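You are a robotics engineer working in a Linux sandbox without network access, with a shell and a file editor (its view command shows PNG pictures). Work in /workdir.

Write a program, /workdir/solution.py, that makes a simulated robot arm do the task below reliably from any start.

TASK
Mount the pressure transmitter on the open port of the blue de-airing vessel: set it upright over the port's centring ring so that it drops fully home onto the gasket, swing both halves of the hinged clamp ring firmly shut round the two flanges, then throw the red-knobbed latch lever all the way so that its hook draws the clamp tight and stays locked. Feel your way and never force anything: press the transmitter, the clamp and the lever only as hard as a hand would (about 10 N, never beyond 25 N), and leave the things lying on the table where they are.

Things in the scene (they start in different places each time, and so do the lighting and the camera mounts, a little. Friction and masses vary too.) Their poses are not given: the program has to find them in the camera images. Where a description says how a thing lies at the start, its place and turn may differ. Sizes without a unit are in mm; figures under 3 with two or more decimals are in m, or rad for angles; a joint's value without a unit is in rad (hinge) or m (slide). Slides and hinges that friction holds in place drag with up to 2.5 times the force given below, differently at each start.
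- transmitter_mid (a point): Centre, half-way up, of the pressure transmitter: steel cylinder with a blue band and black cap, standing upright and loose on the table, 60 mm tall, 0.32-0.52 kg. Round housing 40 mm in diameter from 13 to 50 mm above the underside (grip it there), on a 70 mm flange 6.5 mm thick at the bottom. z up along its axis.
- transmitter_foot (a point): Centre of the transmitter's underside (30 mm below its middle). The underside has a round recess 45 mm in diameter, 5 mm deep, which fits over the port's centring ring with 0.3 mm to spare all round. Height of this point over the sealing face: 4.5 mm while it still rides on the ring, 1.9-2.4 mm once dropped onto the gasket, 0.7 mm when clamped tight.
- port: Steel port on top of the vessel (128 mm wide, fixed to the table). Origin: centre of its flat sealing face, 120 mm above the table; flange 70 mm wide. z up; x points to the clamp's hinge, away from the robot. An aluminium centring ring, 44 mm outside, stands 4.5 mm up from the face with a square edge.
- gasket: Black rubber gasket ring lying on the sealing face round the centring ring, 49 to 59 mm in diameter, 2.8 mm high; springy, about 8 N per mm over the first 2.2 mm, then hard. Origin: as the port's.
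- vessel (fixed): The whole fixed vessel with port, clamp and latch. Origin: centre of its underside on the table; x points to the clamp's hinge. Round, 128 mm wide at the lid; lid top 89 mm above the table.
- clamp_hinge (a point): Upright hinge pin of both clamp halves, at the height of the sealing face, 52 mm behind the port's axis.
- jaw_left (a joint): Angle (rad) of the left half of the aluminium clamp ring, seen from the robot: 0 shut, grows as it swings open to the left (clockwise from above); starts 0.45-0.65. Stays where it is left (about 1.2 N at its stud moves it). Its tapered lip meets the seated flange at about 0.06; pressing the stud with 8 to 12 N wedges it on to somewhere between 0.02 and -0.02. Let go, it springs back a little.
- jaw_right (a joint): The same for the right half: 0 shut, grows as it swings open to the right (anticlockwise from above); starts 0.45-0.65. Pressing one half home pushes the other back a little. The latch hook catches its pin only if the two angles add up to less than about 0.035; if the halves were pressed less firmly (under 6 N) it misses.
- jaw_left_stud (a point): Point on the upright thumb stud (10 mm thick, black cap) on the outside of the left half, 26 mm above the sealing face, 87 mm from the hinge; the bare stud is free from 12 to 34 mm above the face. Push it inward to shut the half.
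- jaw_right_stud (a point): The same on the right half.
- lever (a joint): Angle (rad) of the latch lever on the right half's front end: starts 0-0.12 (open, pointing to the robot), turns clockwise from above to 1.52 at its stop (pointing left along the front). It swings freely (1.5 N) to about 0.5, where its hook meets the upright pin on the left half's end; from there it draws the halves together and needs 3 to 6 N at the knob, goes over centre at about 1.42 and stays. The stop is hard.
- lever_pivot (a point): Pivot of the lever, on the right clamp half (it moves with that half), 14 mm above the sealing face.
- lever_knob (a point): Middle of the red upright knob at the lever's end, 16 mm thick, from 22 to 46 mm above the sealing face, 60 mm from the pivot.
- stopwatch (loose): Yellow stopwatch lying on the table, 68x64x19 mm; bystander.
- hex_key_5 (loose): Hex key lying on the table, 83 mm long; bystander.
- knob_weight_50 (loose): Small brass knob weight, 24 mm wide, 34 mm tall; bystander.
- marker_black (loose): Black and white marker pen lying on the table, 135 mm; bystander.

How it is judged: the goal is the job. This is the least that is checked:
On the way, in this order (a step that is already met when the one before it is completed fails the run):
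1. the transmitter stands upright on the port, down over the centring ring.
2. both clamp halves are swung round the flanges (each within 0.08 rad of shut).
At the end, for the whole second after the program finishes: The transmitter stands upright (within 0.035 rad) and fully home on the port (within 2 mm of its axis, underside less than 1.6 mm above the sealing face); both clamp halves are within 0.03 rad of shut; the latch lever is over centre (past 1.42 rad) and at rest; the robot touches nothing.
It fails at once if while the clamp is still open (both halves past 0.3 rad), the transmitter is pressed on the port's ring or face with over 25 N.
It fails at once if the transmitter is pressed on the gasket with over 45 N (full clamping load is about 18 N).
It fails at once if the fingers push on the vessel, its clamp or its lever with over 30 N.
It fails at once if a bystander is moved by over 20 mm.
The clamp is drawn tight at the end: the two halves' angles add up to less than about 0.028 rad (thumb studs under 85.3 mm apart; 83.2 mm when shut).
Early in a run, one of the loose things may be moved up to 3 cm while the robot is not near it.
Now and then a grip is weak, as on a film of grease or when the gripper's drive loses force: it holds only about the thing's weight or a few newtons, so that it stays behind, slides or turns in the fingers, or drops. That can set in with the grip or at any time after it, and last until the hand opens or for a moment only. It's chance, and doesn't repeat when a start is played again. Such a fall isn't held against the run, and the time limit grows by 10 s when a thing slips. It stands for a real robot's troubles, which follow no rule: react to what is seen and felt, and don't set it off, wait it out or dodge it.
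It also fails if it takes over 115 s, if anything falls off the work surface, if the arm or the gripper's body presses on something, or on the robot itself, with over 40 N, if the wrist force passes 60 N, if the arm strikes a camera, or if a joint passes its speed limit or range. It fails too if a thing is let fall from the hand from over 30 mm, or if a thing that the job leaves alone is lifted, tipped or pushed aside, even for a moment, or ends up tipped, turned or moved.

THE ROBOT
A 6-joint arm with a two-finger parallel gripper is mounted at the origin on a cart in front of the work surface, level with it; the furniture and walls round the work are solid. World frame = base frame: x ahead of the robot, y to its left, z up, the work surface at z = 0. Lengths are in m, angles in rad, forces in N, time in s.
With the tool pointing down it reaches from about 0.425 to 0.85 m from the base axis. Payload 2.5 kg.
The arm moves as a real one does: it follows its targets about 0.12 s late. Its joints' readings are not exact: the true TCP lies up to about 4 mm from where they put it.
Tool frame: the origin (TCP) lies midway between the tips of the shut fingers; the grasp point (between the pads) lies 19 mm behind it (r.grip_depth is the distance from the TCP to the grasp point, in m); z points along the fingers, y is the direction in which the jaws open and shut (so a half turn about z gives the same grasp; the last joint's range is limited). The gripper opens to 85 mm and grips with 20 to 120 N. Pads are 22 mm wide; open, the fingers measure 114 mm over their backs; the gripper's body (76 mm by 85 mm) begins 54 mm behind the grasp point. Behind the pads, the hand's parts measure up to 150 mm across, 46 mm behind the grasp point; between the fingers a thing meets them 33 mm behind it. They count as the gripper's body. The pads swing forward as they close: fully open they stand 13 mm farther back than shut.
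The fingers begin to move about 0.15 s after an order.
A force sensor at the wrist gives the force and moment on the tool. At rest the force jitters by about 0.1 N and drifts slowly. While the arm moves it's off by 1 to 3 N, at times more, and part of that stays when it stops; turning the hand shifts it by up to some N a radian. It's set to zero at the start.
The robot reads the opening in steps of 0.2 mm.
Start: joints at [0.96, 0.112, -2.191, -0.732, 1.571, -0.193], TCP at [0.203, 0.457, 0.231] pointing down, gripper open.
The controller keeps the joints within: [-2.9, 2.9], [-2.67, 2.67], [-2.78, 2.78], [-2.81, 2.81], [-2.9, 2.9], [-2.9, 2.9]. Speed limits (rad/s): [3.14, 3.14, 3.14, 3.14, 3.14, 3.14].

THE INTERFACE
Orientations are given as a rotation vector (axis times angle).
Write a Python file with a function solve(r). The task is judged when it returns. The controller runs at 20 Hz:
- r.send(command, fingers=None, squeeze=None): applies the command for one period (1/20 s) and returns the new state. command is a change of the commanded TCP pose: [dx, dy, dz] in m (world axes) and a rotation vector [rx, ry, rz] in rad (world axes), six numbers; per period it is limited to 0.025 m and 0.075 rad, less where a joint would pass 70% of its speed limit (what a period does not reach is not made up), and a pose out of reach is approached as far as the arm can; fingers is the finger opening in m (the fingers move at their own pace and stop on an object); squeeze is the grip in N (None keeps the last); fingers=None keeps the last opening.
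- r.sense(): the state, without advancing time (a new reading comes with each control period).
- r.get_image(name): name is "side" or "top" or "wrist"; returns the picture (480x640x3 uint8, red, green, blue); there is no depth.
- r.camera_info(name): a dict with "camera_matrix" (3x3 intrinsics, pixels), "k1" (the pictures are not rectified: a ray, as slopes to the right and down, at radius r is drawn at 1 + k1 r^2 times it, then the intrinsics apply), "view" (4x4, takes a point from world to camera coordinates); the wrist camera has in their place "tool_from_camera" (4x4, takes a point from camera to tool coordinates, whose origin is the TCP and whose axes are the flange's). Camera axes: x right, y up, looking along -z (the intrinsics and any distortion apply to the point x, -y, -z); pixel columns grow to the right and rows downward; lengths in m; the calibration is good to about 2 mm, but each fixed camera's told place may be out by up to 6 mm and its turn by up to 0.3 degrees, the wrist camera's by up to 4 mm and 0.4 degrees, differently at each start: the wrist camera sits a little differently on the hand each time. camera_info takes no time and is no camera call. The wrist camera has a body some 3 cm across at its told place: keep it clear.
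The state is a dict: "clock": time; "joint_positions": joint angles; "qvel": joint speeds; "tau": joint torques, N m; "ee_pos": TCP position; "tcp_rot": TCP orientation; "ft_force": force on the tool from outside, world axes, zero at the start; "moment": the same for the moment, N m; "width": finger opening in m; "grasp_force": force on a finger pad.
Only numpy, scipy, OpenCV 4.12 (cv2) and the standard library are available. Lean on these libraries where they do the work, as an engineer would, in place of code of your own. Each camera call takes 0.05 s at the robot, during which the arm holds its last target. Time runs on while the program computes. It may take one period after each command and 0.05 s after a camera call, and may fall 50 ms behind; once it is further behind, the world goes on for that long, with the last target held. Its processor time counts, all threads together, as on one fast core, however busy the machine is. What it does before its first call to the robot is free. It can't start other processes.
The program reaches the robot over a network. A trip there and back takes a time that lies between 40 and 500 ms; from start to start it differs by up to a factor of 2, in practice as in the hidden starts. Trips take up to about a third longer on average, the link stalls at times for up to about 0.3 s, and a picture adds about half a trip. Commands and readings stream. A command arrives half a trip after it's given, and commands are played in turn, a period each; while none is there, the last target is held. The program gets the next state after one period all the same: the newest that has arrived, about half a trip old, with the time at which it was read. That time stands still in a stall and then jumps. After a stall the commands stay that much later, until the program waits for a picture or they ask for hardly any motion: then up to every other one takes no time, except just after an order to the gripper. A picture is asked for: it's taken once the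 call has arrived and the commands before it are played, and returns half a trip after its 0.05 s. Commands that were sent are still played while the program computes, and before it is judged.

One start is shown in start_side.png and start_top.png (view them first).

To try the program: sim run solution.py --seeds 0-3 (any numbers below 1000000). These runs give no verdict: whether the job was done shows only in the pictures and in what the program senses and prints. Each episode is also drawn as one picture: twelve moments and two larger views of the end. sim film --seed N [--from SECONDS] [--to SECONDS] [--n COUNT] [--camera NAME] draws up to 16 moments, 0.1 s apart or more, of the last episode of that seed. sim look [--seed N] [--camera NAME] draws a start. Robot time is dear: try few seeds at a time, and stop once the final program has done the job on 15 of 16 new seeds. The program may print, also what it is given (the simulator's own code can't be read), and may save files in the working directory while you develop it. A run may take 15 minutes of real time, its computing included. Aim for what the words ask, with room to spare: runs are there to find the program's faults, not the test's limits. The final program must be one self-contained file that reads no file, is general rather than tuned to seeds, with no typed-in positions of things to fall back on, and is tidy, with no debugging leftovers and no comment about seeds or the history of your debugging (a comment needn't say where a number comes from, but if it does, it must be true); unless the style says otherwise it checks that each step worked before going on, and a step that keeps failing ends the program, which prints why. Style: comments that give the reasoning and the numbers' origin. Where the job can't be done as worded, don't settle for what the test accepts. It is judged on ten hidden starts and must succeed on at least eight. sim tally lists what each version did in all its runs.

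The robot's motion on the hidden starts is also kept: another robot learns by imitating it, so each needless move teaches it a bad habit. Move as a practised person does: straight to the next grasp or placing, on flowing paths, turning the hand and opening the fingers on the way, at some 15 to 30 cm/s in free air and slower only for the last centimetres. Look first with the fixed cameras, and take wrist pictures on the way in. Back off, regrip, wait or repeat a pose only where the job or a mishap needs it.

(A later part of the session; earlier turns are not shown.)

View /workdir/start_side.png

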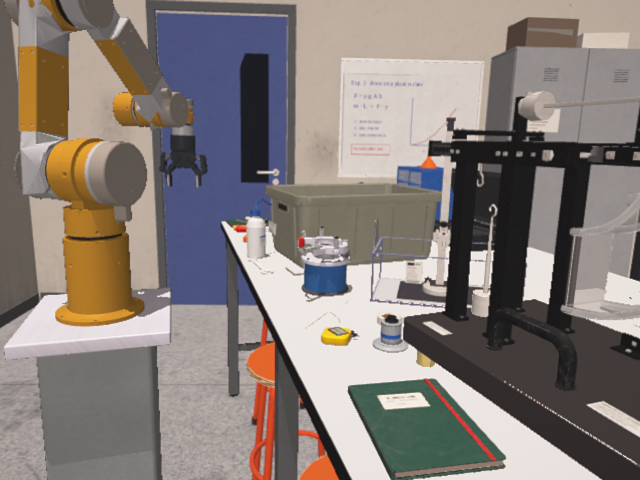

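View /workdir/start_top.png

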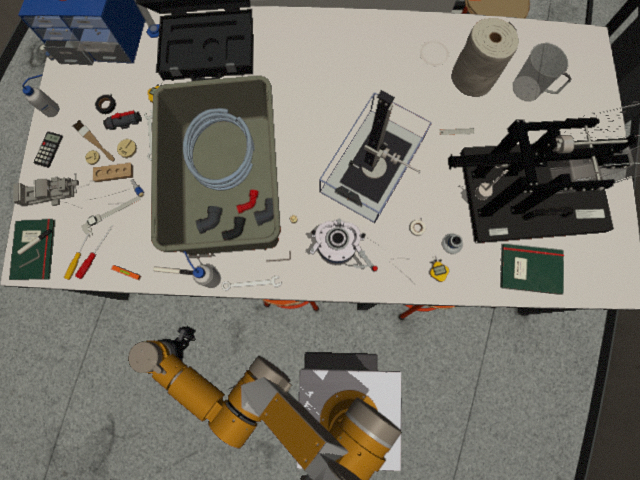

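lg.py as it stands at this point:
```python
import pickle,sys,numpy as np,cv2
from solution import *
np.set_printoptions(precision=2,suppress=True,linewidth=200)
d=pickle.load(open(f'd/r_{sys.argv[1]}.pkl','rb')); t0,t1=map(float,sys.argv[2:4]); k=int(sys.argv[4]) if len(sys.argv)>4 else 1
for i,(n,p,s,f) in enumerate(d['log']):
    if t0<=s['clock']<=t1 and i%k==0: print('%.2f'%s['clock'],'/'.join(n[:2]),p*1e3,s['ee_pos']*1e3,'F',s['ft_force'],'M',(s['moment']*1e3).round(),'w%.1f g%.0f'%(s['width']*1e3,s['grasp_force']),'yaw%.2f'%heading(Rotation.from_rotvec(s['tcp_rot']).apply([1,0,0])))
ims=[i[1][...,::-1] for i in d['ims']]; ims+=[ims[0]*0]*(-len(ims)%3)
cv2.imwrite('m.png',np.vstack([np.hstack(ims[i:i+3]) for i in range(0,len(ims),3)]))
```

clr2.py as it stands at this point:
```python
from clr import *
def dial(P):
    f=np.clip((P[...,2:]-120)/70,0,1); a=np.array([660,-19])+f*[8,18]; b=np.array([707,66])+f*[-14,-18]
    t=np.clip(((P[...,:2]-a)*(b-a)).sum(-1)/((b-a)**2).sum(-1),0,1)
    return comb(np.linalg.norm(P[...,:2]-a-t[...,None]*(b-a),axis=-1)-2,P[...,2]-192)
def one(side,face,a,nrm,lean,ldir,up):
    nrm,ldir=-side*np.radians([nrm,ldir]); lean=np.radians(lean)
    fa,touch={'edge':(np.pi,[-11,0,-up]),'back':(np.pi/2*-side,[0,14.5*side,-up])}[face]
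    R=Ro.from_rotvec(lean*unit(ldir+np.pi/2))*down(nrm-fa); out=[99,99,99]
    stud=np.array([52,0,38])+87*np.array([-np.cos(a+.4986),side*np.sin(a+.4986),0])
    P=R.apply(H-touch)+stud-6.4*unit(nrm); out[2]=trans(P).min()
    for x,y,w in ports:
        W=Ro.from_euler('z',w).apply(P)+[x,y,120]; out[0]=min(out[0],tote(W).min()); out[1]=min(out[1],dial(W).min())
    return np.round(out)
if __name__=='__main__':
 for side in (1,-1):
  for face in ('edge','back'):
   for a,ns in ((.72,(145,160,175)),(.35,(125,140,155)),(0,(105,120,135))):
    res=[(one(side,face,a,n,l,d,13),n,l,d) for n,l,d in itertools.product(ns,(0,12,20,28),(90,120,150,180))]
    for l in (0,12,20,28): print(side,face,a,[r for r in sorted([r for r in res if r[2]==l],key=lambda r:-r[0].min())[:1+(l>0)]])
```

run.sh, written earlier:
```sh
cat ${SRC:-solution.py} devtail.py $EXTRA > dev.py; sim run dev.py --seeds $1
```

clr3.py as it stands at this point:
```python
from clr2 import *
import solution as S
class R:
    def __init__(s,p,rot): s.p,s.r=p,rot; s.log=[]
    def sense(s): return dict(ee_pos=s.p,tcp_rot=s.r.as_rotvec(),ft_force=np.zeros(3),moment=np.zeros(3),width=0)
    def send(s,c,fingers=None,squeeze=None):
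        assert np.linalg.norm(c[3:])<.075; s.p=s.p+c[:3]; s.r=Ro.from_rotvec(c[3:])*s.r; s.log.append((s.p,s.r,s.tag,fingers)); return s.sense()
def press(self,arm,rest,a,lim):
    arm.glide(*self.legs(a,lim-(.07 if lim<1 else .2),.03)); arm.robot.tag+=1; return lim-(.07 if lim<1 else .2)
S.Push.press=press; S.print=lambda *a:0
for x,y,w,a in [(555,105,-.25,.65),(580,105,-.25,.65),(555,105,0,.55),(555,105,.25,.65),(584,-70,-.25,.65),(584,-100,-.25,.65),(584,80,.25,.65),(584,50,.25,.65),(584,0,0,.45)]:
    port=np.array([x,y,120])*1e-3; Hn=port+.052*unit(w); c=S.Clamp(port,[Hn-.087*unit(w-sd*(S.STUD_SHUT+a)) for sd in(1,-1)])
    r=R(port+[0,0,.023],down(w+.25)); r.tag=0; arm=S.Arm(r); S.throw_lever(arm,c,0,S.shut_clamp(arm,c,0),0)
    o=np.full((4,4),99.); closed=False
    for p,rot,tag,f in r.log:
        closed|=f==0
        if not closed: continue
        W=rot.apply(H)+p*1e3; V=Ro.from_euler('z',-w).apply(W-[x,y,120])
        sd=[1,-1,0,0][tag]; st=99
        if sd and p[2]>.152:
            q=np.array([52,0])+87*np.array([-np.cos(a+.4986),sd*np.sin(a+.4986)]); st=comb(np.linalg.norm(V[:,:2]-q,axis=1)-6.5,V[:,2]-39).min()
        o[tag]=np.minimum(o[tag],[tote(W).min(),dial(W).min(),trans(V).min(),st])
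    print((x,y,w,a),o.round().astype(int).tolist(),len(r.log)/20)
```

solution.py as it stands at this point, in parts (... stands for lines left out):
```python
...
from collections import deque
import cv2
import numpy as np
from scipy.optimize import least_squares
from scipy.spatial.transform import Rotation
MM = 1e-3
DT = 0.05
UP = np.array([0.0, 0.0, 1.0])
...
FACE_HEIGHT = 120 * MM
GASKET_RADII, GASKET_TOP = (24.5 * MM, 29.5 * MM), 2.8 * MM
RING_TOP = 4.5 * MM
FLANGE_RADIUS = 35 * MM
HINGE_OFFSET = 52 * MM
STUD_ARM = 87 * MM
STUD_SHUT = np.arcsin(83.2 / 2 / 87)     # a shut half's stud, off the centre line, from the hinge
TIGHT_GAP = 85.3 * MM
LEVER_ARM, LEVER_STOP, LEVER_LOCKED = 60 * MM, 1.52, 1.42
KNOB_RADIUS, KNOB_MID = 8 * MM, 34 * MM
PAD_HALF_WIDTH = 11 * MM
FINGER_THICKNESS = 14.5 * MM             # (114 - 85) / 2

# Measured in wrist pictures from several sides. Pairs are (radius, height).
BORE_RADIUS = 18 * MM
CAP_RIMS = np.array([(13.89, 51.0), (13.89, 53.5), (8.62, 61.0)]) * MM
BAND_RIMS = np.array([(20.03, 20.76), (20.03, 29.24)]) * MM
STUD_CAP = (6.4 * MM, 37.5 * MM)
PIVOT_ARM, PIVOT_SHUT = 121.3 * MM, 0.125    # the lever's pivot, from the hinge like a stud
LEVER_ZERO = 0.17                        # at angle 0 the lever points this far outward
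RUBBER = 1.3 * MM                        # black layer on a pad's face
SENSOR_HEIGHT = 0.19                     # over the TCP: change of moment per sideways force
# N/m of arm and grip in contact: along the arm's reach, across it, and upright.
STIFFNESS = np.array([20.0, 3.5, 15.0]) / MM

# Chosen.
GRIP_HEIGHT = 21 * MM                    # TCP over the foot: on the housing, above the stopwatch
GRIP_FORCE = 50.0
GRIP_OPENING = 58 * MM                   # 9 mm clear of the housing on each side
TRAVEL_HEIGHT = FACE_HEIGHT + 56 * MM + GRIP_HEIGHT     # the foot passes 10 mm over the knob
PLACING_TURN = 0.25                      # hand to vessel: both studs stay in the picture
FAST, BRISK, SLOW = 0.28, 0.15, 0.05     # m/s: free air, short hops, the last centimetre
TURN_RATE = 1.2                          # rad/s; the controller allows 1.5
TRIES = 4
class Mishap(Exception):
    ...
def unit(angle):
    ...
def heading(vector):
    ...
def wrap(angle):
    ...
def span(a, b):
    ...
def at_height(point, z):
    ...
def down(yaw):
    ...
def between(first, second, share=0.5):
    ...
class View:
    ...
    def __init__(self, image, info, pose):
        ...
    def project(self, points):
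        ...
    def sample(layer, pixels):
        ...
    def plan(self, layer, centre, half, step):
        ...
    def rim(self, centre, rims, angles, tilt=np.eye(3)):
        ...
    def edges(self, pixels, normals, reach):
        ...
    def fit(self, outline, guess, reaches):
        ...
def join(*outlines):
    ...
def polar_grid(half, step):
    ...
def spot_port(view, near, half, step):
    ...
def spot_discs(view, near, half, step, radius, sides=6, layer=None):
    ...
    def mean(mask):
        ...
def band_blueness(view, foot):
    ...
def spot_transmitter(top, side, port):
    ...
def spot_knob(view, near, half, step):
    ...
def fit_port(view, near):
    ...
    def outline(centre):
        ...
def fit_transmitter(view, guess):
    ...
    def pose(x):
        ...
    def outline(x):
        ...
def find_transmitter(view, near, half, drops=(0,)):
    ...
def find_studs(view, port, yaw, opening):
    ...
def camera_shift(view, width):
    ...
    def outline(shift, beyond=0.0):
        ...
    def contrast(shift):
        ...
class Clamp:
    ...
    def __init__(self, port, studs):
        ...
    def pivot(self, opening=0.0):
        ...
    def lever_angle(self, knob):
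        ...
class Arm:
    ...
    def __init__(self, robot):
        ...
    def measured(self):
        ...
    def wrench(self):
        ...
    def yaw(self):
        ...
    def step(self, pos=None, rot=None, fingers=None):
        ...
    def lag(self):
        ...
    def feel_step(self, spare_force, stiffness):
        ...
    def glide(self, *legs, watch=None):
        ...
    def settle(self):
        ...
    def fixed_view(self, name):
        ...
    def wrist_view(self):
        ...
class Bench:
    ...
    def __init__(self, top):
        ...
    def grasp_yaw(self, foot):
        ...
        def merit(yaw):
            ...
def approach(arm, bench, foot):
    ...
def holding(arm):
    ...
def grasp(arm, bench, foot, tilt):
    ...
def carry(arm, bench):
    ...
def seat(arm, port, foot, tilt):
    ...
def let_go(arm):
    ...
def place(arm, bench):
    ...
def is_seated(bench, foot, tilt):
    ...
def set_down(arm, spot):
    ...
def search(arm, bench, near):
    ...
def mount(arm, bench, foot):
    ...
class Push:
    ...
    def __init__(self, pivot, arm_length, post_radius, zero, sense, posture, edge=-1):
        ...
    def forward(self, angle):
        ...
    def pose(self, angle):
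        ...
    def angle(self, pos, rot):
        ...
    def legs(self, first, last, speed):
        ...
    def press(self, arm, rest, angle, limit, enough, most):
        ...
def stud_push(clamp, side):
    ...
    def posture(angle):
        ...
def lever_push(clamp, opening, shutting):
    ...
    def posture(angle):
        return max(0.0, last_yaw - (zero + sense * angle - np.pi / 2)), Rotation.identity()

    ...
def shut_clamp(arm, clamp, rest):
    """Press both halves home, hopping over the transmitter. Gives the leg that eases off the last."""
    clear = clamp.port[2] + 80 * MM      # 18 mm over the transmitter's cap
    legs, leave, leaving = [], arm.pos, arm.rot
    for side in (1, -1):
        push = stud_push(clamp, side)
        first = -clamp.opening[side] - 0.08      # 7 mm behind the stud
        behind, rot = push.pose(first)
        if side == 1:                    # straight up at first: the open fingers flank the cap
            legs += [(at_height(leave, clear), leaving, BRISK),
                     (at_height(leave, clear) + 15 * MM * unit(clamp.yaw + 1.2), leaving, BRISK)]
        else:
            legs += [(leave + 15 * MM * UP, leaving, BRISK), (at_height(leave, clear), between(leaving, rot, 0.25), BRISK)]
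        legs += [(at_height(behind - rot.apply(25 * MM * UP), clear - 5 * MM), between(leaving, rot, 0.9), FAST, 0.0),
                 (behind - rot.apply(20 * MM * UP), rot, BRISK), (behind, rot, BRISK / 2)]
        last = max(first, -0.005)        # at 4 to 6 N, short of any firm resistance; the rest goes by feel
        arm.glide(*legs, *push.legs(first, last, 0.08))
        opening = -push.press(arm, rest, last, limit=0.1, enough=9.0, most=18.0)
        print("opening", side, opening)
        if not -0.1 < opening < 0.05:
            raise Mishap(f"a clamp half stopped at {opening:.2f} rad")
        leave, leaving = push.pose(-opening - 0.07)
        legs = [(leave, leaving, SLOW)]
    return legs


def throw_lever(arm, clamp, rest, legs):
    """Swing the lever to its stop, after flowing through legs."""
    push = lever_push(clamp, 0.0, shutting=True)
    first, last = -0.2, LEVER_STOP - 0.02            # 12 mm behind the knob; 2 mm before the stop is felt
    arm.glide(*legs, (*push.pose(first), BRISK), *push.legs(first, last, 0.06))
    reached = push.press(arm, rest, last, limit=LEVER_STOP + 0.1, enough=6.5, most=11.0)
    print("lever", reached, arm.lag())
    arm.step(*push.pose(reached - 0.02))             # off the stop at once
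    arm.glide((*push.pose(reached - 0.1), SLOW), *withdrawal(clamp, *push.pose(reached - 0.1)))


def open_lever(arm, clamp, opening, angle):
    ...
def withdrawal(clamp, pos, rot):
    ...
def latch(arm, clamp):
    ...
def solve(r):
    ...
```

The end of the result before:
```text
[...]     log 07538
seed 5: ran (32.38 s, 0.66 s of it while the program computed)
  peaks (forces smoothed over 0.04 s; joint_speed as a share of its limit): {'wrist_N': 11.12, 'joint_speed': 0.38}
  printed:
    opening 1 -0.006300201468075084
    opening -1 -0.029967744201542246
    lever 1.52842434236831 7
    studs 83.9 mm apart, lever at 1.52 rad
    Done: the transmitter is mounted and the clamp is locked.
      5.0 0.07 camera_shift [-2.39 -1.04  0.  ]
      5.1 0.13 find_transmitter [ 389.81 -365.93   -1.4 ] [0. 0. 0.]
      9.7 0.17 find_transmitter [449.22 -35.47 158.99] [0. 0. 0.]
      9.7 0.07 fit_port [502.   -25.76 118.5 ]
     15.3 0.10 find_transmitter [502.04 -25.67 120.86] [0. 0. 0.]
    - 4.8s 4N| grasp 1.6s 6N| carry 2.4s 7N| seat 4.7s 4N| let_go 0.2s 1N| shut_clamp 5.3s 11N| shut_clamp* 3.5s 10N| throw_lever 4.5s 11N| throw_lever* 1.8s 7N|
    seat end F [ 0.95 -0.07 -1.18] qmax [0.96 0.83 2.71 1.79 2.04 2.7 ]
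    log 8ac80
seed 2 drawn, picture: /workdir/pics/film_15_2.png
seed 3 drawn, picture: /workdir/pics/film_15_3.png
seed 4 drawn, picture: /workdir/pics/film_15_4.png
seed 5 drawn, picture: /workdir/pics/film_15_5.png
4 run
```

```bash
cd /workdir; python3 lg.py bcd8e 5.8 7.6 2; cat > fk.py <<'E'
import pickle,glob,numpy as np
from scipy.spatial.transform import Rotation as Ro
from scipy.optimize import least_squares
def fk(q,m):
    h,a,b,c,dd,t,e=m; R=Ro.from_euler('z',q[0]); p=np.array([0,0,h])
    R=R*Ro.from_euler('y',q[1]); p=p+R.apply([0,0,a]); R=R*Ro.from_euler('y',-q[2]); p=p+R.apply([0,0,b])
    R=R*Ro.from_euler('y',q[3]); p=p+R.apply([0,dd,c]); R=R*Ro.from_euler('z',q[4]-np.pi/2)*Ro.from_euler('y',np.pi/2)
    p=p+R.apply([0,0,t]); return p,R*Ro.from_euler('z',q[5]+np.pi)
if __name__=='__main__':
    L=[l[2] for f in glob.glob('d/r_*.pkl') for l in pickle.load(open(f,'rb'))['log'][::25]]
    o=least_squares(lambda m:np.concatenate([fk(s['joint_positions'],m)[0]-s['ee_pos'] for s in L]),[.3,.4,.35,.15,.1,.3,0]); print(o.x,abs(o.fun).max())
    print(max((fk(s['joint_positions'],o.x)[1].inv()*Ro.from_rotvec(s['tcp_rot'])).magnitude() for s in L)); np.save('d/fk.npy',o.x)
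E
python3 fk.py
```

```text
5.87 glide/grasp [ 613.65 -299.16   26.24] [ 614.55 -298.78   58.49] F [-0.32 -1.69  0.13] M [-7.  8.  0.] w58.0 g0 yaw1.00
5.97 glide/grasp [ 613.65 -299.16   23.33] [ 614.33 -298.7    43.99] F [-0.73  0.4  -0.16] M [-13.  21.  -9.] w58.0 g0 yaw1.00
6.07 glide/grasp [ 613.65 -299.16   22.62] [ 613.9  -298.53   32.5 ] F [-0.79 -0.05  0.07] M [ 3. 15. -0.] w58.0 g0 yaw1.00
6.17 grasp/mount [ 613.65 -299.16   22.59] [ 614.01 -298.67   26.36] F [-0.01 -0.15 -0.13] M [ 0. 14. -3.] w58.0 g0 yaw1.00
6.27 grasp/mount [ 613.65 -299.16   22.59] [ 614.41 -298.97   24.29] F [ 0.29 -0.7  -0.07] M [-11.  23.  -1.] w58.0 g0 yaw1.00
6.33 grasp/mount [ 613.65 -299.16   22.59] [ 614.57 -299.1    23.99] F [ 0.4  -0.42 -0.11] M [  3.  16. -14.] w58.0 g0 yaw1.00
6.45 grasp/mount [ 613.65 -299.16   22.59] [ 614.68 -299.19   24.02] F [ 0.24 -0.41  0.17] M [  2.  22. -11.] w58.0 g0 yaw1.00
6.57 grasp/mount [ 613.65 -299.16   22.59] [ 614.6  -299.16   23.83] F [ 0.23 -0.33 -0.1 ] M [ -3.  19. -15.] w46.1 g0 yaw1.00
6.67 glide/carry [ 613.65 -299.16   22.87] [ 614.81 -299.26   24.  ] F [-0.06 -0.18  4.65] M [ 88. 107.  -7.] w38.4 g51 yaw1.00
6.77 glide/carry [ 613.65 -299.16   27.83] [ 614.82 -299.26   24.01] F [-0.06  0.1   2.44] M [114. 176.   5.] w38.4 g51 yaw1.00
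6.83 glide/carry [ 613.65 -299.16   44.3 ] [ 614.83 -299.27   24.01] F [-0.54  0.59  3.69] M [240. 294.  12.] w38.4 g51 yaw1.00
6.95 glide/carry [ 613.65 -299.16   70.01] [ 614.83 -299.27   23.99] F [-0.74  0.67  3.8 ] M [251. 330.   5.] w38.4 g51 yaw1.00
7.03 glide/carry [ 613.65 -299.16   97.93] [ 613.96 -298.86   24.09] F [ 0.77 -0.37 -3.42] M [-67. -98.  -4.] w38.4 g50 yaw1.00
7.17 glide/carry [ 613.65 -299.16  125.93] [ 611.68 -297.13   37.75] F [ 0.6   0.43 -5.11] M [30. 23. -9.] w38.4 g51 yaw1.00
7.27 glide/carry [ 613.65 -299.16  153.93] [ 613.69 -298.67   63.66] F [ 0.59 -1.69 -1.35] M [-65. -46. -11.] w38.4 g51 yaw1.00
7.33 glide/carry [ 611.92 -297.23  179.44] [ 613.92 -298.69   78.89] F [-0.99  0.04 -3.82] M [-7.  8. 14.] w38.4 g51 yaw1.00
7.47 glide/carry [ 602.92 -287.18  194.52] [ 613.1  -298.13  117.16] F [ 0.49 -0.38 -3.58] M [  4.   9. -13.] w38.4 g51 yaw1.00
7.57 glide/carry [ 586.34 -268.68  198.73] [ 613.18 -298.3   145.43] F [ 0.69 -0.23 -2.59] M [-37.  16.  -6.] w38.4 g51 yaw1.00
[0.31380001 0.35404    0.30158    0.22698    0.09566    0.23284001
 0.        ] 2.9729997682442777e-09
5.224727297241531e-13
```

```bash
cd /workdir; python3 - <<'E'
s=open('solution.py').read()
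s=s.replace("[(13.89, 51.0), (13.89, 53.5), (8.62, 61.0)]","[(13.97, 50.5), (13.97, 53.0), (8.67, 60.5)]").replace("[(20.03, 20.76), (20.03, 29.24)]","[(20.15, 20.1), (20.15, 28.6)]")
s=s.replace("GRIP_FORCE = 50.0","GRIP_FORCE = 40.0")
s=s.replace("LEVER_STOP - 0.02            # 12 mm behind the knob; 2 mm before","LEVER_STOP - 0.01            # 12 mm behind the knob; 2 mm before")
s=s.replace("last = max(first, -0.005)        # at 4 to 6 N, short of any firm resistance","last = max(first, 0.01)          # the arm gives, so this makes about 5 N")
s=s.replace('''        return max(0.0, last_yaw - (zero + sense * angle - np.pi / 2)), Rotation.identity()
''','''        # Within about 0.37 m of the base an upright hand folds the elbow to its limit; leaning
        # away from the base keeps the wrist farther out.
        knob = pivot - LEVER_ARM * unit(zero + sense * angle)
        lean = np.clip((0.41 - span(knob, 0 * UP)) / 0.3, 0, 0.35)
        skew = max(0.0, last_yaw - (zero + sense * angle - np.pi / 2))
        return skew, Rotation.from_rotvec(lean * unit(heading(knob) + np.pi / 2))
''')
open('solution.py','w').write(s)
E
cat > ikc.py <<'E'
from clr2 import *
exec(open('clr3.py').read().split("for x,y,w,a in")[0])
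from fk import *
m=np.load('d/fk.npy')
def press(self,arm,rest,a,limit,**k):
    e=.03 if limit<1 else 1.54; arm.glide(*self.legs(a,e,.03)); arm.robot.tag+=1; return e
S.Push.press=press
sense0=R.sense; R.sense=lambda s:dict(sense0(s),clock=len(s.log))
for x,y,w,a in [(445,0,0,.65),(445,-80,-.25,.65),(445,-80,.25,.65),(445,-170,-.25,.65),(445,-170,.25,.45),(445,100,.25,.6),(445,105,-.25,.6),(510,105,-.25,.6),(585,105,-.25,.65),(585,105,.25,.65)]:
    port=np.array([x,y,120])*1e-3; Hn=port+.052*unit(w); c=S.Clamp(port,[Hn-.087*unit(w-sd*(S.STUD_SHUT+a)) for sd in(1,-1)])
    rot=down(w+.25); r=R(port-rot.apply([.052,0,0])+[0,0,.061],rot); r.tag=0; arm=S.Arm(r); arm.glide((port+[0,0,.023],rot,.1)); S.throw_lever(arm,c,0,S.shut_clamp(arm,c,0))
    S.open_lever(arm,c,0.02,1.52)
    q=np.array([-.3,.26,-2.3,-.9,1.57,-.3]); Q=[]; o=[99,99]
    for p,rot,tag,f in r.log[::3]:
        def res(q): a,b=fk(q,m); return np.r_[a-p,.3*(b*rot.inv()).as_rotvec()]
        q=least_squares(res,q,xtol=1e-4,ftol=1e-4).x; Q.append([*q,tag])
        if tag>=2: W=rot.apply(H)+p*1e3; o=np.minimum(o,[tote(W).min(),trans(Ro.from_euler('z',-w).apply(W-[x,y,120])).min()])
    Q=np.array(Q); print((x,y,w),'q3',[abs(Q[Q[:,6]==t,2]).max().round(2).item() for t in range(4)],abs(Q[:,:6]).max(0).round(2),'speed',(abs(np.diff(Q[:,:6],axis=0)).max()/.15).round(2),o.round())
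E
python3 ikc.py
```

```text
(445, 0, 0) q3 [2.59, 2.68, 2.68, 2.68] [0.39 0.65 2.68 1.98 2.12 2.73] speed 1.71 [99. 10.]
(445, -80, -0.25) q3 [2.57, 2.67, 2.67, 2.66] [0.54 0.64 2.67 1.96 2.12 2.73] speed 1.63 [99. 10.]
(445, -80, 0.25) q3 [2.54, 2.59, 2.62, 2.68] [0.67 0.64 2.68 1.86 2.05 2.35] speed 1.17 [99. 10.]
(445, -170, -0.25) q3 [2.49, 2.56, 2.65, 2.64] [0.77 0.65 2.65 1.86 2.11 2.72] speed 1.18 [99. 10.]
(445, -170, 0.25) q3 [2.44, 2.47, 2.62, 2.63] [0.86 0.59 2.63 1.68 1.93 2.13] speed 1.16 [99. 10.]
(445, 100, 0.25) q3 [2.56, 2.64, 2.64, 2.67] [0.17 0.64 2.67 1.94 2.11 2.73] speed 1.55 [99. 10.]
(445, 105, -0.25) q3 [2.56, 2.68, 2.68, 2.65] [0.21 0.61 2.68 1.88 2.07 2.74] speed 1.5 [99. 10.]
(510, 105, -0.25) q3 [2.36, 2.46, 2.63, 2.56] [0.17 0.65 2.63 1.67 2.07 2.76] speed 1.25 [45. 10.]
(585, 105, -0.25) q3 [2.12, 2.21, 2.42, 2.36] [0.14 0.75 2.42 1.48 2.08 2.79] speed 1.23 [-0. 10.]
(585, 105, 0.25) q3 [2.11, 2.16, 2.42, 2.41] [0.14 0.73 2.42 1.53 2.12 2.78] speed 1.19 [40. 10.]
```

```bash
cd /workdir; for s in 61 25 78 27 79 23; do bash run.sh $s > o_$s.txt & [ $(jobs -r | wc -l) -ge 3 ] && wait -n; done; wait; for s in 61 25 78 27 79 23; do grep -v -e camera_shift -e "^1 run" -e printed o_$s.txt; done
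```

```text
seed 61: ran (32.7 s, 0.37 s of it while the program computed)
  peaks (forces smoothed over 0.04 s; joint_speed as a share of its limit): {'wrist_N': 11.44, 'joint_speed': 0.45}
    opening 1 -0.01604996811305126
    opening -1 -0.033700458896499086
    lever 1.5294514682705342 8
    studs 84.2 mm apart, lever at 1.50 rad
    Done: the transmitter is mounted and the clamp is locked.
      5.0 0.17 find_transmitter [ 550.96 -324.22   -1.09] [0. 0. 0.]
      9.3 0.14 find_transmitter [400.2  -98.71 160.11] [0. 0. 0.]
      9.4 0.11 fit_port [444.91 -81.23 119.08]
     15.3 0.13 find_transmitter [444.95 -81.01 121.36] [0. 0. 0.]
    - 4.7s 6N| grasp 1.6s 2N| carry 2.1s 7N| seat 5.2s 5N| let_go 0.2s 1N| shut_clamp 5.4s 11N| shut_clamp* 4.0s 11N| throw_lever 4.5s 11N| throw_lever* 1.4s 8N|
    seat end F [ 1.24 -1.03 -1.32] qmax [0.96 0.92 2.67 1.89 2.02 2.43]
    log 8159b
seed 61 drawn, picture: /workdir/pics/film_16_61.png
seed 25: ran (33.93 s, 0.49 s of it while the program computed)
  peaks (forces smoothed over 0.04 s; joint_speed as a share of its limit): {'wrist_N': 11.96, 'joint_speed': 0.37}
    opening 1 -0.030394330109435153
    opening -1 -0.021517175477868022
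    lever 1.5281042947930166 10
    studs 84.0 mm apart, lever at 1.53 rad
    Done: the transmitter is mounted and the clamp is locked.
      5.7 0.15 find_transmitter [ 467.09 -400.23    1.  ] [0. 0. 0.]
     10.2 0.14 find_transmitter [ 402.51 -176.45  159.29] [0. 0. 0.]
     10.3 0.10 fit_port [ 456.45 -173.53  120.55]
     16.5 0.11 find_transmitter [ 456.11 -173.49  122.64] [0. 0. 0.]
    - 4.8s 5N| grasp 1.8s 3N| carry 2.0s 9N| seat 5.2s 5N| let_go 0.2s 2N| shut_clamp 5.3s 12N| shut_clamp* 3.8s 10N| throw_lever 4.5s 11N| throw_lever* 1.6s 8N|
    seat end F [-1.25 -0.66 -2.04] qmax [0.96 0.89 2.64 1.75 2.02 2.41]
    log 0bbc7
seed 25 drawn, picture: /workdir/pics/film_17_25.png
seed 78: ran (31.11 s, 0.36 s of it while the program computed)
  peaks (forces smoothed over 0.04 s; joint_speed as a share of its limit): {'wrist_N': 11.61, 'joint_speed': 0.38}
    opening 1 -0.01845114787570834
    opening -1 -0.009932591698438742
    lever 1.2871689730088987 11
    studs 83.8 mm apart, lever at 1.47 rad
    Done: the transmitter is mounted and the clamp is locked.
      5.0 0.15 find_transmitter [ 470.12 -384.92   -0.2 ] [0. 0. 0.]
     10.0 0.09 find_transmitter [532.82  80.84 159.69] [0. 0. 0.]
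     10.0 0.05 fit_port [572.   100.56 120.7 ]
     15.8 0.10 find_transmitter [571.9  100.56 122.4 ] [0. 0. 0.]
    - 4.7s 5N| grasp 1.6s 2N| carry 2.9s 7N| seat 4.9s 4N| let_go 0.2s 2N| shut_clamp 5.5s 12N| shut_clamp* 3.1s 10N| throw_lever 4.6s 10N| throw_lever* 0.1s 10N|
    seat end F [-0.51 -1.15 -1.92] qmax [0.96 0.88 2.46 1.56 2.09 2.74]
    log 798fc
seed 78 drawn, picture: /workdir/pics/film_18_78.png
seed 27: stopped at 5.83 s: the force at the wrist passed 60 N (5.83 s, 0.22 s of it while the program computed)
  peaks (forces smoothed over 0.04 s; joint_speed as a share of its limit): {'wrist_N': 60.94, 'joint_speed': 0.38}
      5.0 0.14 find_transmitter [ 528.81 -248.     -1.61] [0. 0. 0.]
    - 3.6s 18N| grasp 0.7s 44N|
    log ea7dc
seed 27 drawn, picture: /workdir/pics/film_19_27.png
seed 79: ran (35.29 s, 0.42 s of it while the program computed)
  peaks (forces smoothed over 0.04 s; joint_speed as a share of its limit): {'wrist_N': 10.94, 'joint_speed': 0.38}
    opening 1 -0.021423236903105547
    opening -1 -0.03336768067919138
    lever 1.5439625790086815 9
    studs 83.8 mm apart, lever at 1.52 rad
    Done: the transmitter is mounted and the clamp is locked.
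      5.1 0.11 find_transmitter [ 536.26 -349.84   -1.21] [0. 0. 0.]
     10.9 0.12 find_transmitter [518.61 -95.92 159.17] [0. 0. 0.]
     11.0 0.09 fit_port [ 575.85 -101.29  118.72]
     17.4 0.14 find_transmitter [ 575.7  -101.27  120.98] [0. 0. 0.]
    - 4.7s 5N| grasp 3.0s 7N| carry 2.0s 7N| seat 5.5s 5N| let_go 0.2s 2N| shut_clamp 5.3s 11N| shut_clamp* 3.6s 10N| throw_lever 4.5s 11N| throw_lever* 2.2s 8N|
    seat end F [-1.12  0.14 -1.69] qmax [0.96 0.92 2.45 1.55 2.04 2.75]
    log 78489
seed 79 drawn, picture: /workdir/pics/film_20_79.png
seed 23: ran (39.33 s, 0.5 s of it while the program computed)
  peaks (forces smoothed over 0.04 s; joint_speed as a share of its limit): {'wrist_N': 10.87, 'joint_speed': 0.39}
    opening 1 -0.05205841771358921
    opening -1 -0.0588833984020809
    lever 1.5554849926748275 10
    studs 83.2 mm apart, lever at 1.53 rad
    Done: the transmitter is mounted and the clamp is locked.
      5.1 0.16 find_transmitter [ 544.07 -334.73    3.17] [0. 0. 0.]
     10.0 0.18 find_transmitter [550.44  73.28 159.77] [0. 0. 0.]
     10.0 0.06 fit_port [602.83  75.33 123.92]
     16.5 0.10 find_transmitter [602.68  75.55 125.83] [0. 0. 0.]
    - 4.5s 4N| grasp 1.6s 8N| carry 2.6s 9N| seat 5.5s 5N| let_go 0.2s 3N| shut_clamp 5.5s 10N| shut_clamp* 7.2s 10N| throw_lever 4.5s 11N| throw_lever* 3.5s 7N|
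    seat end F [-1.54  0.07 -1.22] qmax [0.96 0.91 2.45 1.44 2.09 2.76]
    log 92b39
seed 23 drawn, picture: /workdir/pics/film_21_23.png
```

```bash
cd /workdir; python3 lg.py 798fc 25 29 2;  python3 lg.py ea7dc 3.5 6 2; sim film --seed 27 --from 4.2 --to 5.8 --n 8 --camera side
```

View /workdir/pics/film_19_27.png

```text
25.06 glide/throw_lever [527.42  32.93 149.02] [567.85  41.15 149.08] F [ 0.38 -0.27  0.03] M [47. 68. 44.] w0.0 g0 yaw-0.90
25.12 glide/throw_lever [512.5   31.42 149.18] [565.08  39.32 148.52] F [ 3.03 -0.55 -0.35] M [ -98. -548.    6.] w0.0 g1 yaw-0.89
25.23 glide/throw_lever [497.57  29.91 149.35] [551.64  36.9  148.27] F [-0.12  0.93 -0.65] M [ 91. 160.  39.] w0.0 g0 yaw-0.90
25.35 glide/throw_lever [482.8   28.49 149.51] [534.79  34.9  149.03] F [ 0.34 -1.37 -0.84] M [ 37. 120.  26.] w0.0 g0 yaw-0.92
25.45 glide/throw_lever [470.35  28.3  149.64] [520.    33.33 149.49] F [-0.14 -0.11  0.59] M [ 12. 106.  23.] w0.0 g0 yaw-0.94
25.56 glide/throw_lever [462.77  30.74 149.69] [503.85  31.67 149.83] F [ 0.3  -0.69  0.5 ] M [18. 85. 16.] w0.0 g0 yaw-0.97
25.65 glide/throw_lever [458.48  35.05 149.7 ] [490.26  30.29 150.1 ] F [-0.34 -0.42  0.63] M [ 0. 61. 34.] w0.0 g0 yaw-0.99
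25.76 glide/throw_lever [454.99  39.9  149.7 ] [475.78  29.39 150.57] F [-0.52 -0.4  -0.62] M [-35.  65.  30.] w0.0 g0 yaw-1.03
25.86 glide/throw_lever [451.97  45.06 149.7 ] [466.4   30.71 150.96] F [-1.61 -0.33 -0.47] M [-23.  46.  24.] w0.0 g0 yaw-1.09
25.95 glide/throw_lever [449.47  50.49 149.7 ] [461.13  33.2  150.94] F [-0.37 -1.36 -0.63] M [-30.  36.  24.] w0.0 g0 yaw-1.16
25.97 glide/throw_lever [447.5   56.14 149.7 ] [460.34  33.91 150.89] F [-1.13 -0.98 -0.4 ] M [-27.  33.  34.] w0.0 g0 yaw-1.18
25.97 glide/throw_lever [446.08  61.94 149.7 ] [460.34  33.91 150.89] F [-1.13 -0.98 -0.4 ] M [-27.  33.  34.] w0.0 g0 yaw-1.18
26.26 glide/throw_lever [445.22  67.86 149.7 ] [451.14  46.47 150.47] F [ 1.19 -2.51 -0.55] M [-486. -438.  -10.] w0.0 g1 yaw-1.42
26.35 glide/throw_lever [444.91  73.83 149.7 ] [450.47  47.76 150.47] F [ 1.39 -4.01 -0.75] M [-646. -291.    5.] w0.0 g2 yaw-1.46
26.44 glide/throw_lever [445.18  79.8  149.7 ] [448.92  51.79 150.49] F [ 2.43 -4.27 -1.1 ] M [-617. -452.    7.] w0.0 g1 yaw-1.53
26.52 glide/throw_lever [446.01  85.72 149.7 ] [447.59  55.86 150.5 ] F [ 1.   -3.6  -0.03] M [-642. -421.    1.] w0.0 g2 yaw-1.60
26.65 glide/throw_lever [447.41  91.53 149.7 ] [445.89  63.53 150.52] F [ 0.4  -4.02  1.34] M [-683. -282.   12.] w0.0 g2 yaw-1.72
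26.74 glide/throw_lever [449.37  97.18 149.7 ] [445.08  68.91 150.52] F [ 2.02 -3.87  1.11] M [-700. -264.    9.] w0.0 g2 yaw-1.81
26.84 glide/throw_lever [451.84 102.62 149.7 ] [444.49  74.81 150.69] F [ 0.28 -4.41 -0.1 ] M [-779. -144.  -21.] w0.0 g2 yaw-1.91
26.94 glide/throw_lever [454.83 107.8  149.7 ] [444.75  80.65 150.73] F [-1.77 -4.23 -1.32] M [-805.   40.  -21.] w0.0 g2 yaw-2.00
27.06 glide/throw_lever [458.34 112.62 149.7 ] [445.79  87.53 150.63] F [-2.65 -3.59  1.32] M [-761.  516.   17.] w0.0 g2 yaw-2.11
27.15 glide/throw_lever [462.35 116.86 149.7 ] [447.09  92.92 150.53] F [-5.45 -4.34  1.8 ] M [-637.  908.   37.] w-0.0 g3 yaw-2.20
27.26 glide/throw_lever [465.62 119.76 149.7 ] [449.34  99.04 150.49] F [-5.98 -2.81  3.06] M [-580. 1120.   29.] w-0.0 g3 yaw-2.30
27.32 glide/throw_lever [466.85 120.78 149.7 ] [450.83 102.27 150.49] F [-7.42 -2.52  3.16] M [-496. 1220.   36.] w-0.0 g3 yaw-2.36
27.45 press/throw_lever [466.96 120.86 149.7 ] [454.87 109.42 150.45] F [-7.36 -2.6   4.4 ] M [-355. 1336.   41.] w-0.0 g3 yaw-2.49
27.55 throw_lever/latch [456.27 110.44 149.7 ] [458.54 114.3  150.44] F [-7.62 -1.1   5.55] M [-204. 1412.   30.] w-0.0 g3 yaw-2.57
27.66 glide/throw_lever [456.   110.02 149.7 ] [462.45 118.36 150.35] F [-6.79 -1.06  4.68] M [-118. 1200.   24.] w-0.0 g3 yaw-2.64
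27.76 glide/throw_lever [454.9  108.34 151.17] [464.9  120.48 150.45] F [-4.73  0.03  2.01] M [-15. 799.  22.] w-0.0 g2 yaw-2.67
27.85 glide/throw_lever [453.8  106.65 158.62] [465.87 121.08 150.44] F [-3.52  0.86  1.92] M [ 81. 664.  17.] w-0.0 g2 yaw-2.68
27.95 glide/throw_lever [453.52 106.22 172.1 ] [459.3 114.3 149.6] F [-2.35 -1.9  -1.07] M [-116.  119.   27.] w0.0 g0 yaw-2.63
28.04 glide/throw_lever [454.76 106.31 186.22] [455.76 111.38 149.36] F [-0.72 -0.78  0.35] M [-36.  17.  11.] w0.0 g0 yaw-2.61
28.12 glide/throw_lever [461.34 106.77 196.52] [455.15 109.86 150.7 ] F [-0.58 -0.42 -1.1 ] M [-11.  30.   5.] w0.0 g0 yaw-2.58
28.24 glide/throw_lever [473.73 107.64 202.69] [452.81 107.85 156.67] F [-0.88 -0.8  -0.68] M [-43.  48.  13.] w0.0 g0 yaw-2.55
28.35 glide/throw_lever [487.82 108.62 207.64] [452.3  107.27 169.92] F [-0.42 -0.17 -0.84] M [-20.  45.  15.] w0.0 g0 yaw-2.54
28.44 glide/throw_lever [501.96 109.61 212.57] [454.19 107.38 183.39] F [-1.37  0.39  0.46] M [-12.  66.  -3.] w0.0 g0 yaw-2.53
28.54 glide/throw_lever [516.09 110.6  217.49] [460.31 107.55 194.86] F [-0.79 -0.13 -0.44] M [-11.  85.   6.] w0.0 g0 yaw-2.53
28.64 glide/throw_lever [530.22 111.59 222.41] [471.48 107.86 202.43] F [-1.73 -0.35 -0.5 ] M [-31.  62.  20.] w0.0 g0 yaw-2.53
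28.75 glide/throw_lever [544.36 112.58 227.34] [486.16 108.72 207.99] F [-1.59  0.34  1.31] M [-6. 27.  7.] w0.0 g0 yaw-2.53
28.85 glide/throw_lever [557.54 113.51 231.93] [500.   109.64 212.47] F [-1.37 -0.82  0.2 ] M [-12.  30.   9.] w0.0 g0 yaw-2.53
28.96 glide/throw_lever [565.91 114.09 234.84] [515.21 110.7  217.56] F [-1.08  0.75  0.84] M [-16.  10.  14.] w0.0 g0 yaw-2.53
3.52 glide/approach [ 498.96 -197.66  198.47] [471.71 -75.83 208.84] F [-0.44 -1.05 -0.38] M [-8. 29.  4.] w58.0 g0 yaw0.87
3.63 glide/approach [ 504.75 -221.83  194.42] [ 479.3  -105.46  208.22] F [-0.53 -0.66 -0.42] M [ 2. 19. 14.] w58.0 g0 yaw0.86
3.76 glide/approach [ 507.89 -234.97  179.44] [ 487.42 -139.41  206.81] F [-0.34 -0.78  0.35] M [ 6. 23.  5.] w58.0 g0 yaw0.84
3.88 glide/approach [ 508.5  -237.5   153.95] [ 494.97 -171.09  205.43] F [-0.52  1.02 -0.46] M [-17.  24. -11.] w58.0 g0 yaw0.83
3.94 glide/approach [ 508.5 -237.5  127.6] [ 499.31 -189.13  204.59] F [-1.04  0.37 -0.37] M [-27.  30.  -1.] w58.0 g0 yaw0.82
4.08 glide/approach [ 508.5  -237.5   110.38] [ 507.16 -221.64  197.18] F [-0.73 -0.69  2.08] M [-75.  17.  -1.] w58.0 g0 yaw0.80
4.17 glide/approach [ 508.5  -237.5   105.25] [ 509.9  -231.87  181.65] F [ 0.22 -1.48  1.5 ] M [-90.  39. -11.] w58.0 g0 yaw0.80
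4.27 wrist_view/approach [ 508.5 -237.5  105. ] [ 510.75 -234.52  158.5 ] F [-0.97 -0.44  1.13] M [-49.  19.   5.] w58.0 g0 yaw0.80
4.38 wrist_view/approach [ 508.5 -237.5  105. ] [ 509.3  -233.68  128.1 ] F [-0.11  1.17 -1.2 ] M [-14.  40.   2.] w58.0 g0 yaw0.80
4.47 wrist_view/approach [ 508.5 -237.5  105. ] [ 508.72 -233.47  115.09] F [-6.34 -0.13 16.4 ] M [ 944. 1586.  300.] w58.0 g0 yaw0.80
5.08 glide/grasp [ 514.51 -235.49  115.54] [ 514.37 -235.36  115.96] F [ 3.6   2.16 18.25] M [1184.  -45. -246.] w58.0 g0 yaw0.80
5.22 glide/grasp [ 515.23 -236.12  113.41] [ 514.38 -235.36  115.98] F [ 3.52  2.17 18.29] M [1177.  -30. -241.] w58.0 g0 yaw0.80
5.32 glide/grasp [ 516.53 -237.26  109.57] [ 514.37 -235.36  115.97] F [ 3.5   2.2  18.24] M [1196.  -29. -238.] w58.0 g0 yaw0.80
5.39 glide/grasp [ 517.98 -238.52  105.31] [ 514.36 -235.37  115.97] F [ 3.39  2.16 18.55] M [1192.   -5. -226.] w58.0 g0 yaw0.80
5.53 glide/grasp [ 519.42 -239.79  101.05] [ 514.08 -237.29  115.92] F [-5.27 -2.88 25.18] M [ 810. 1471.  321.] w58.0 g0 yaw0.77
5.62 glide/grasp [ 520.87 -241.05   96.79] [ 515.58 -240.2   115.94] F [-6.41 -7.65 31.93] M [ 590. 1609.  208.] w58.0 g4 yaw0.71
picture: /workdir/pics/part_1_27.png
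```

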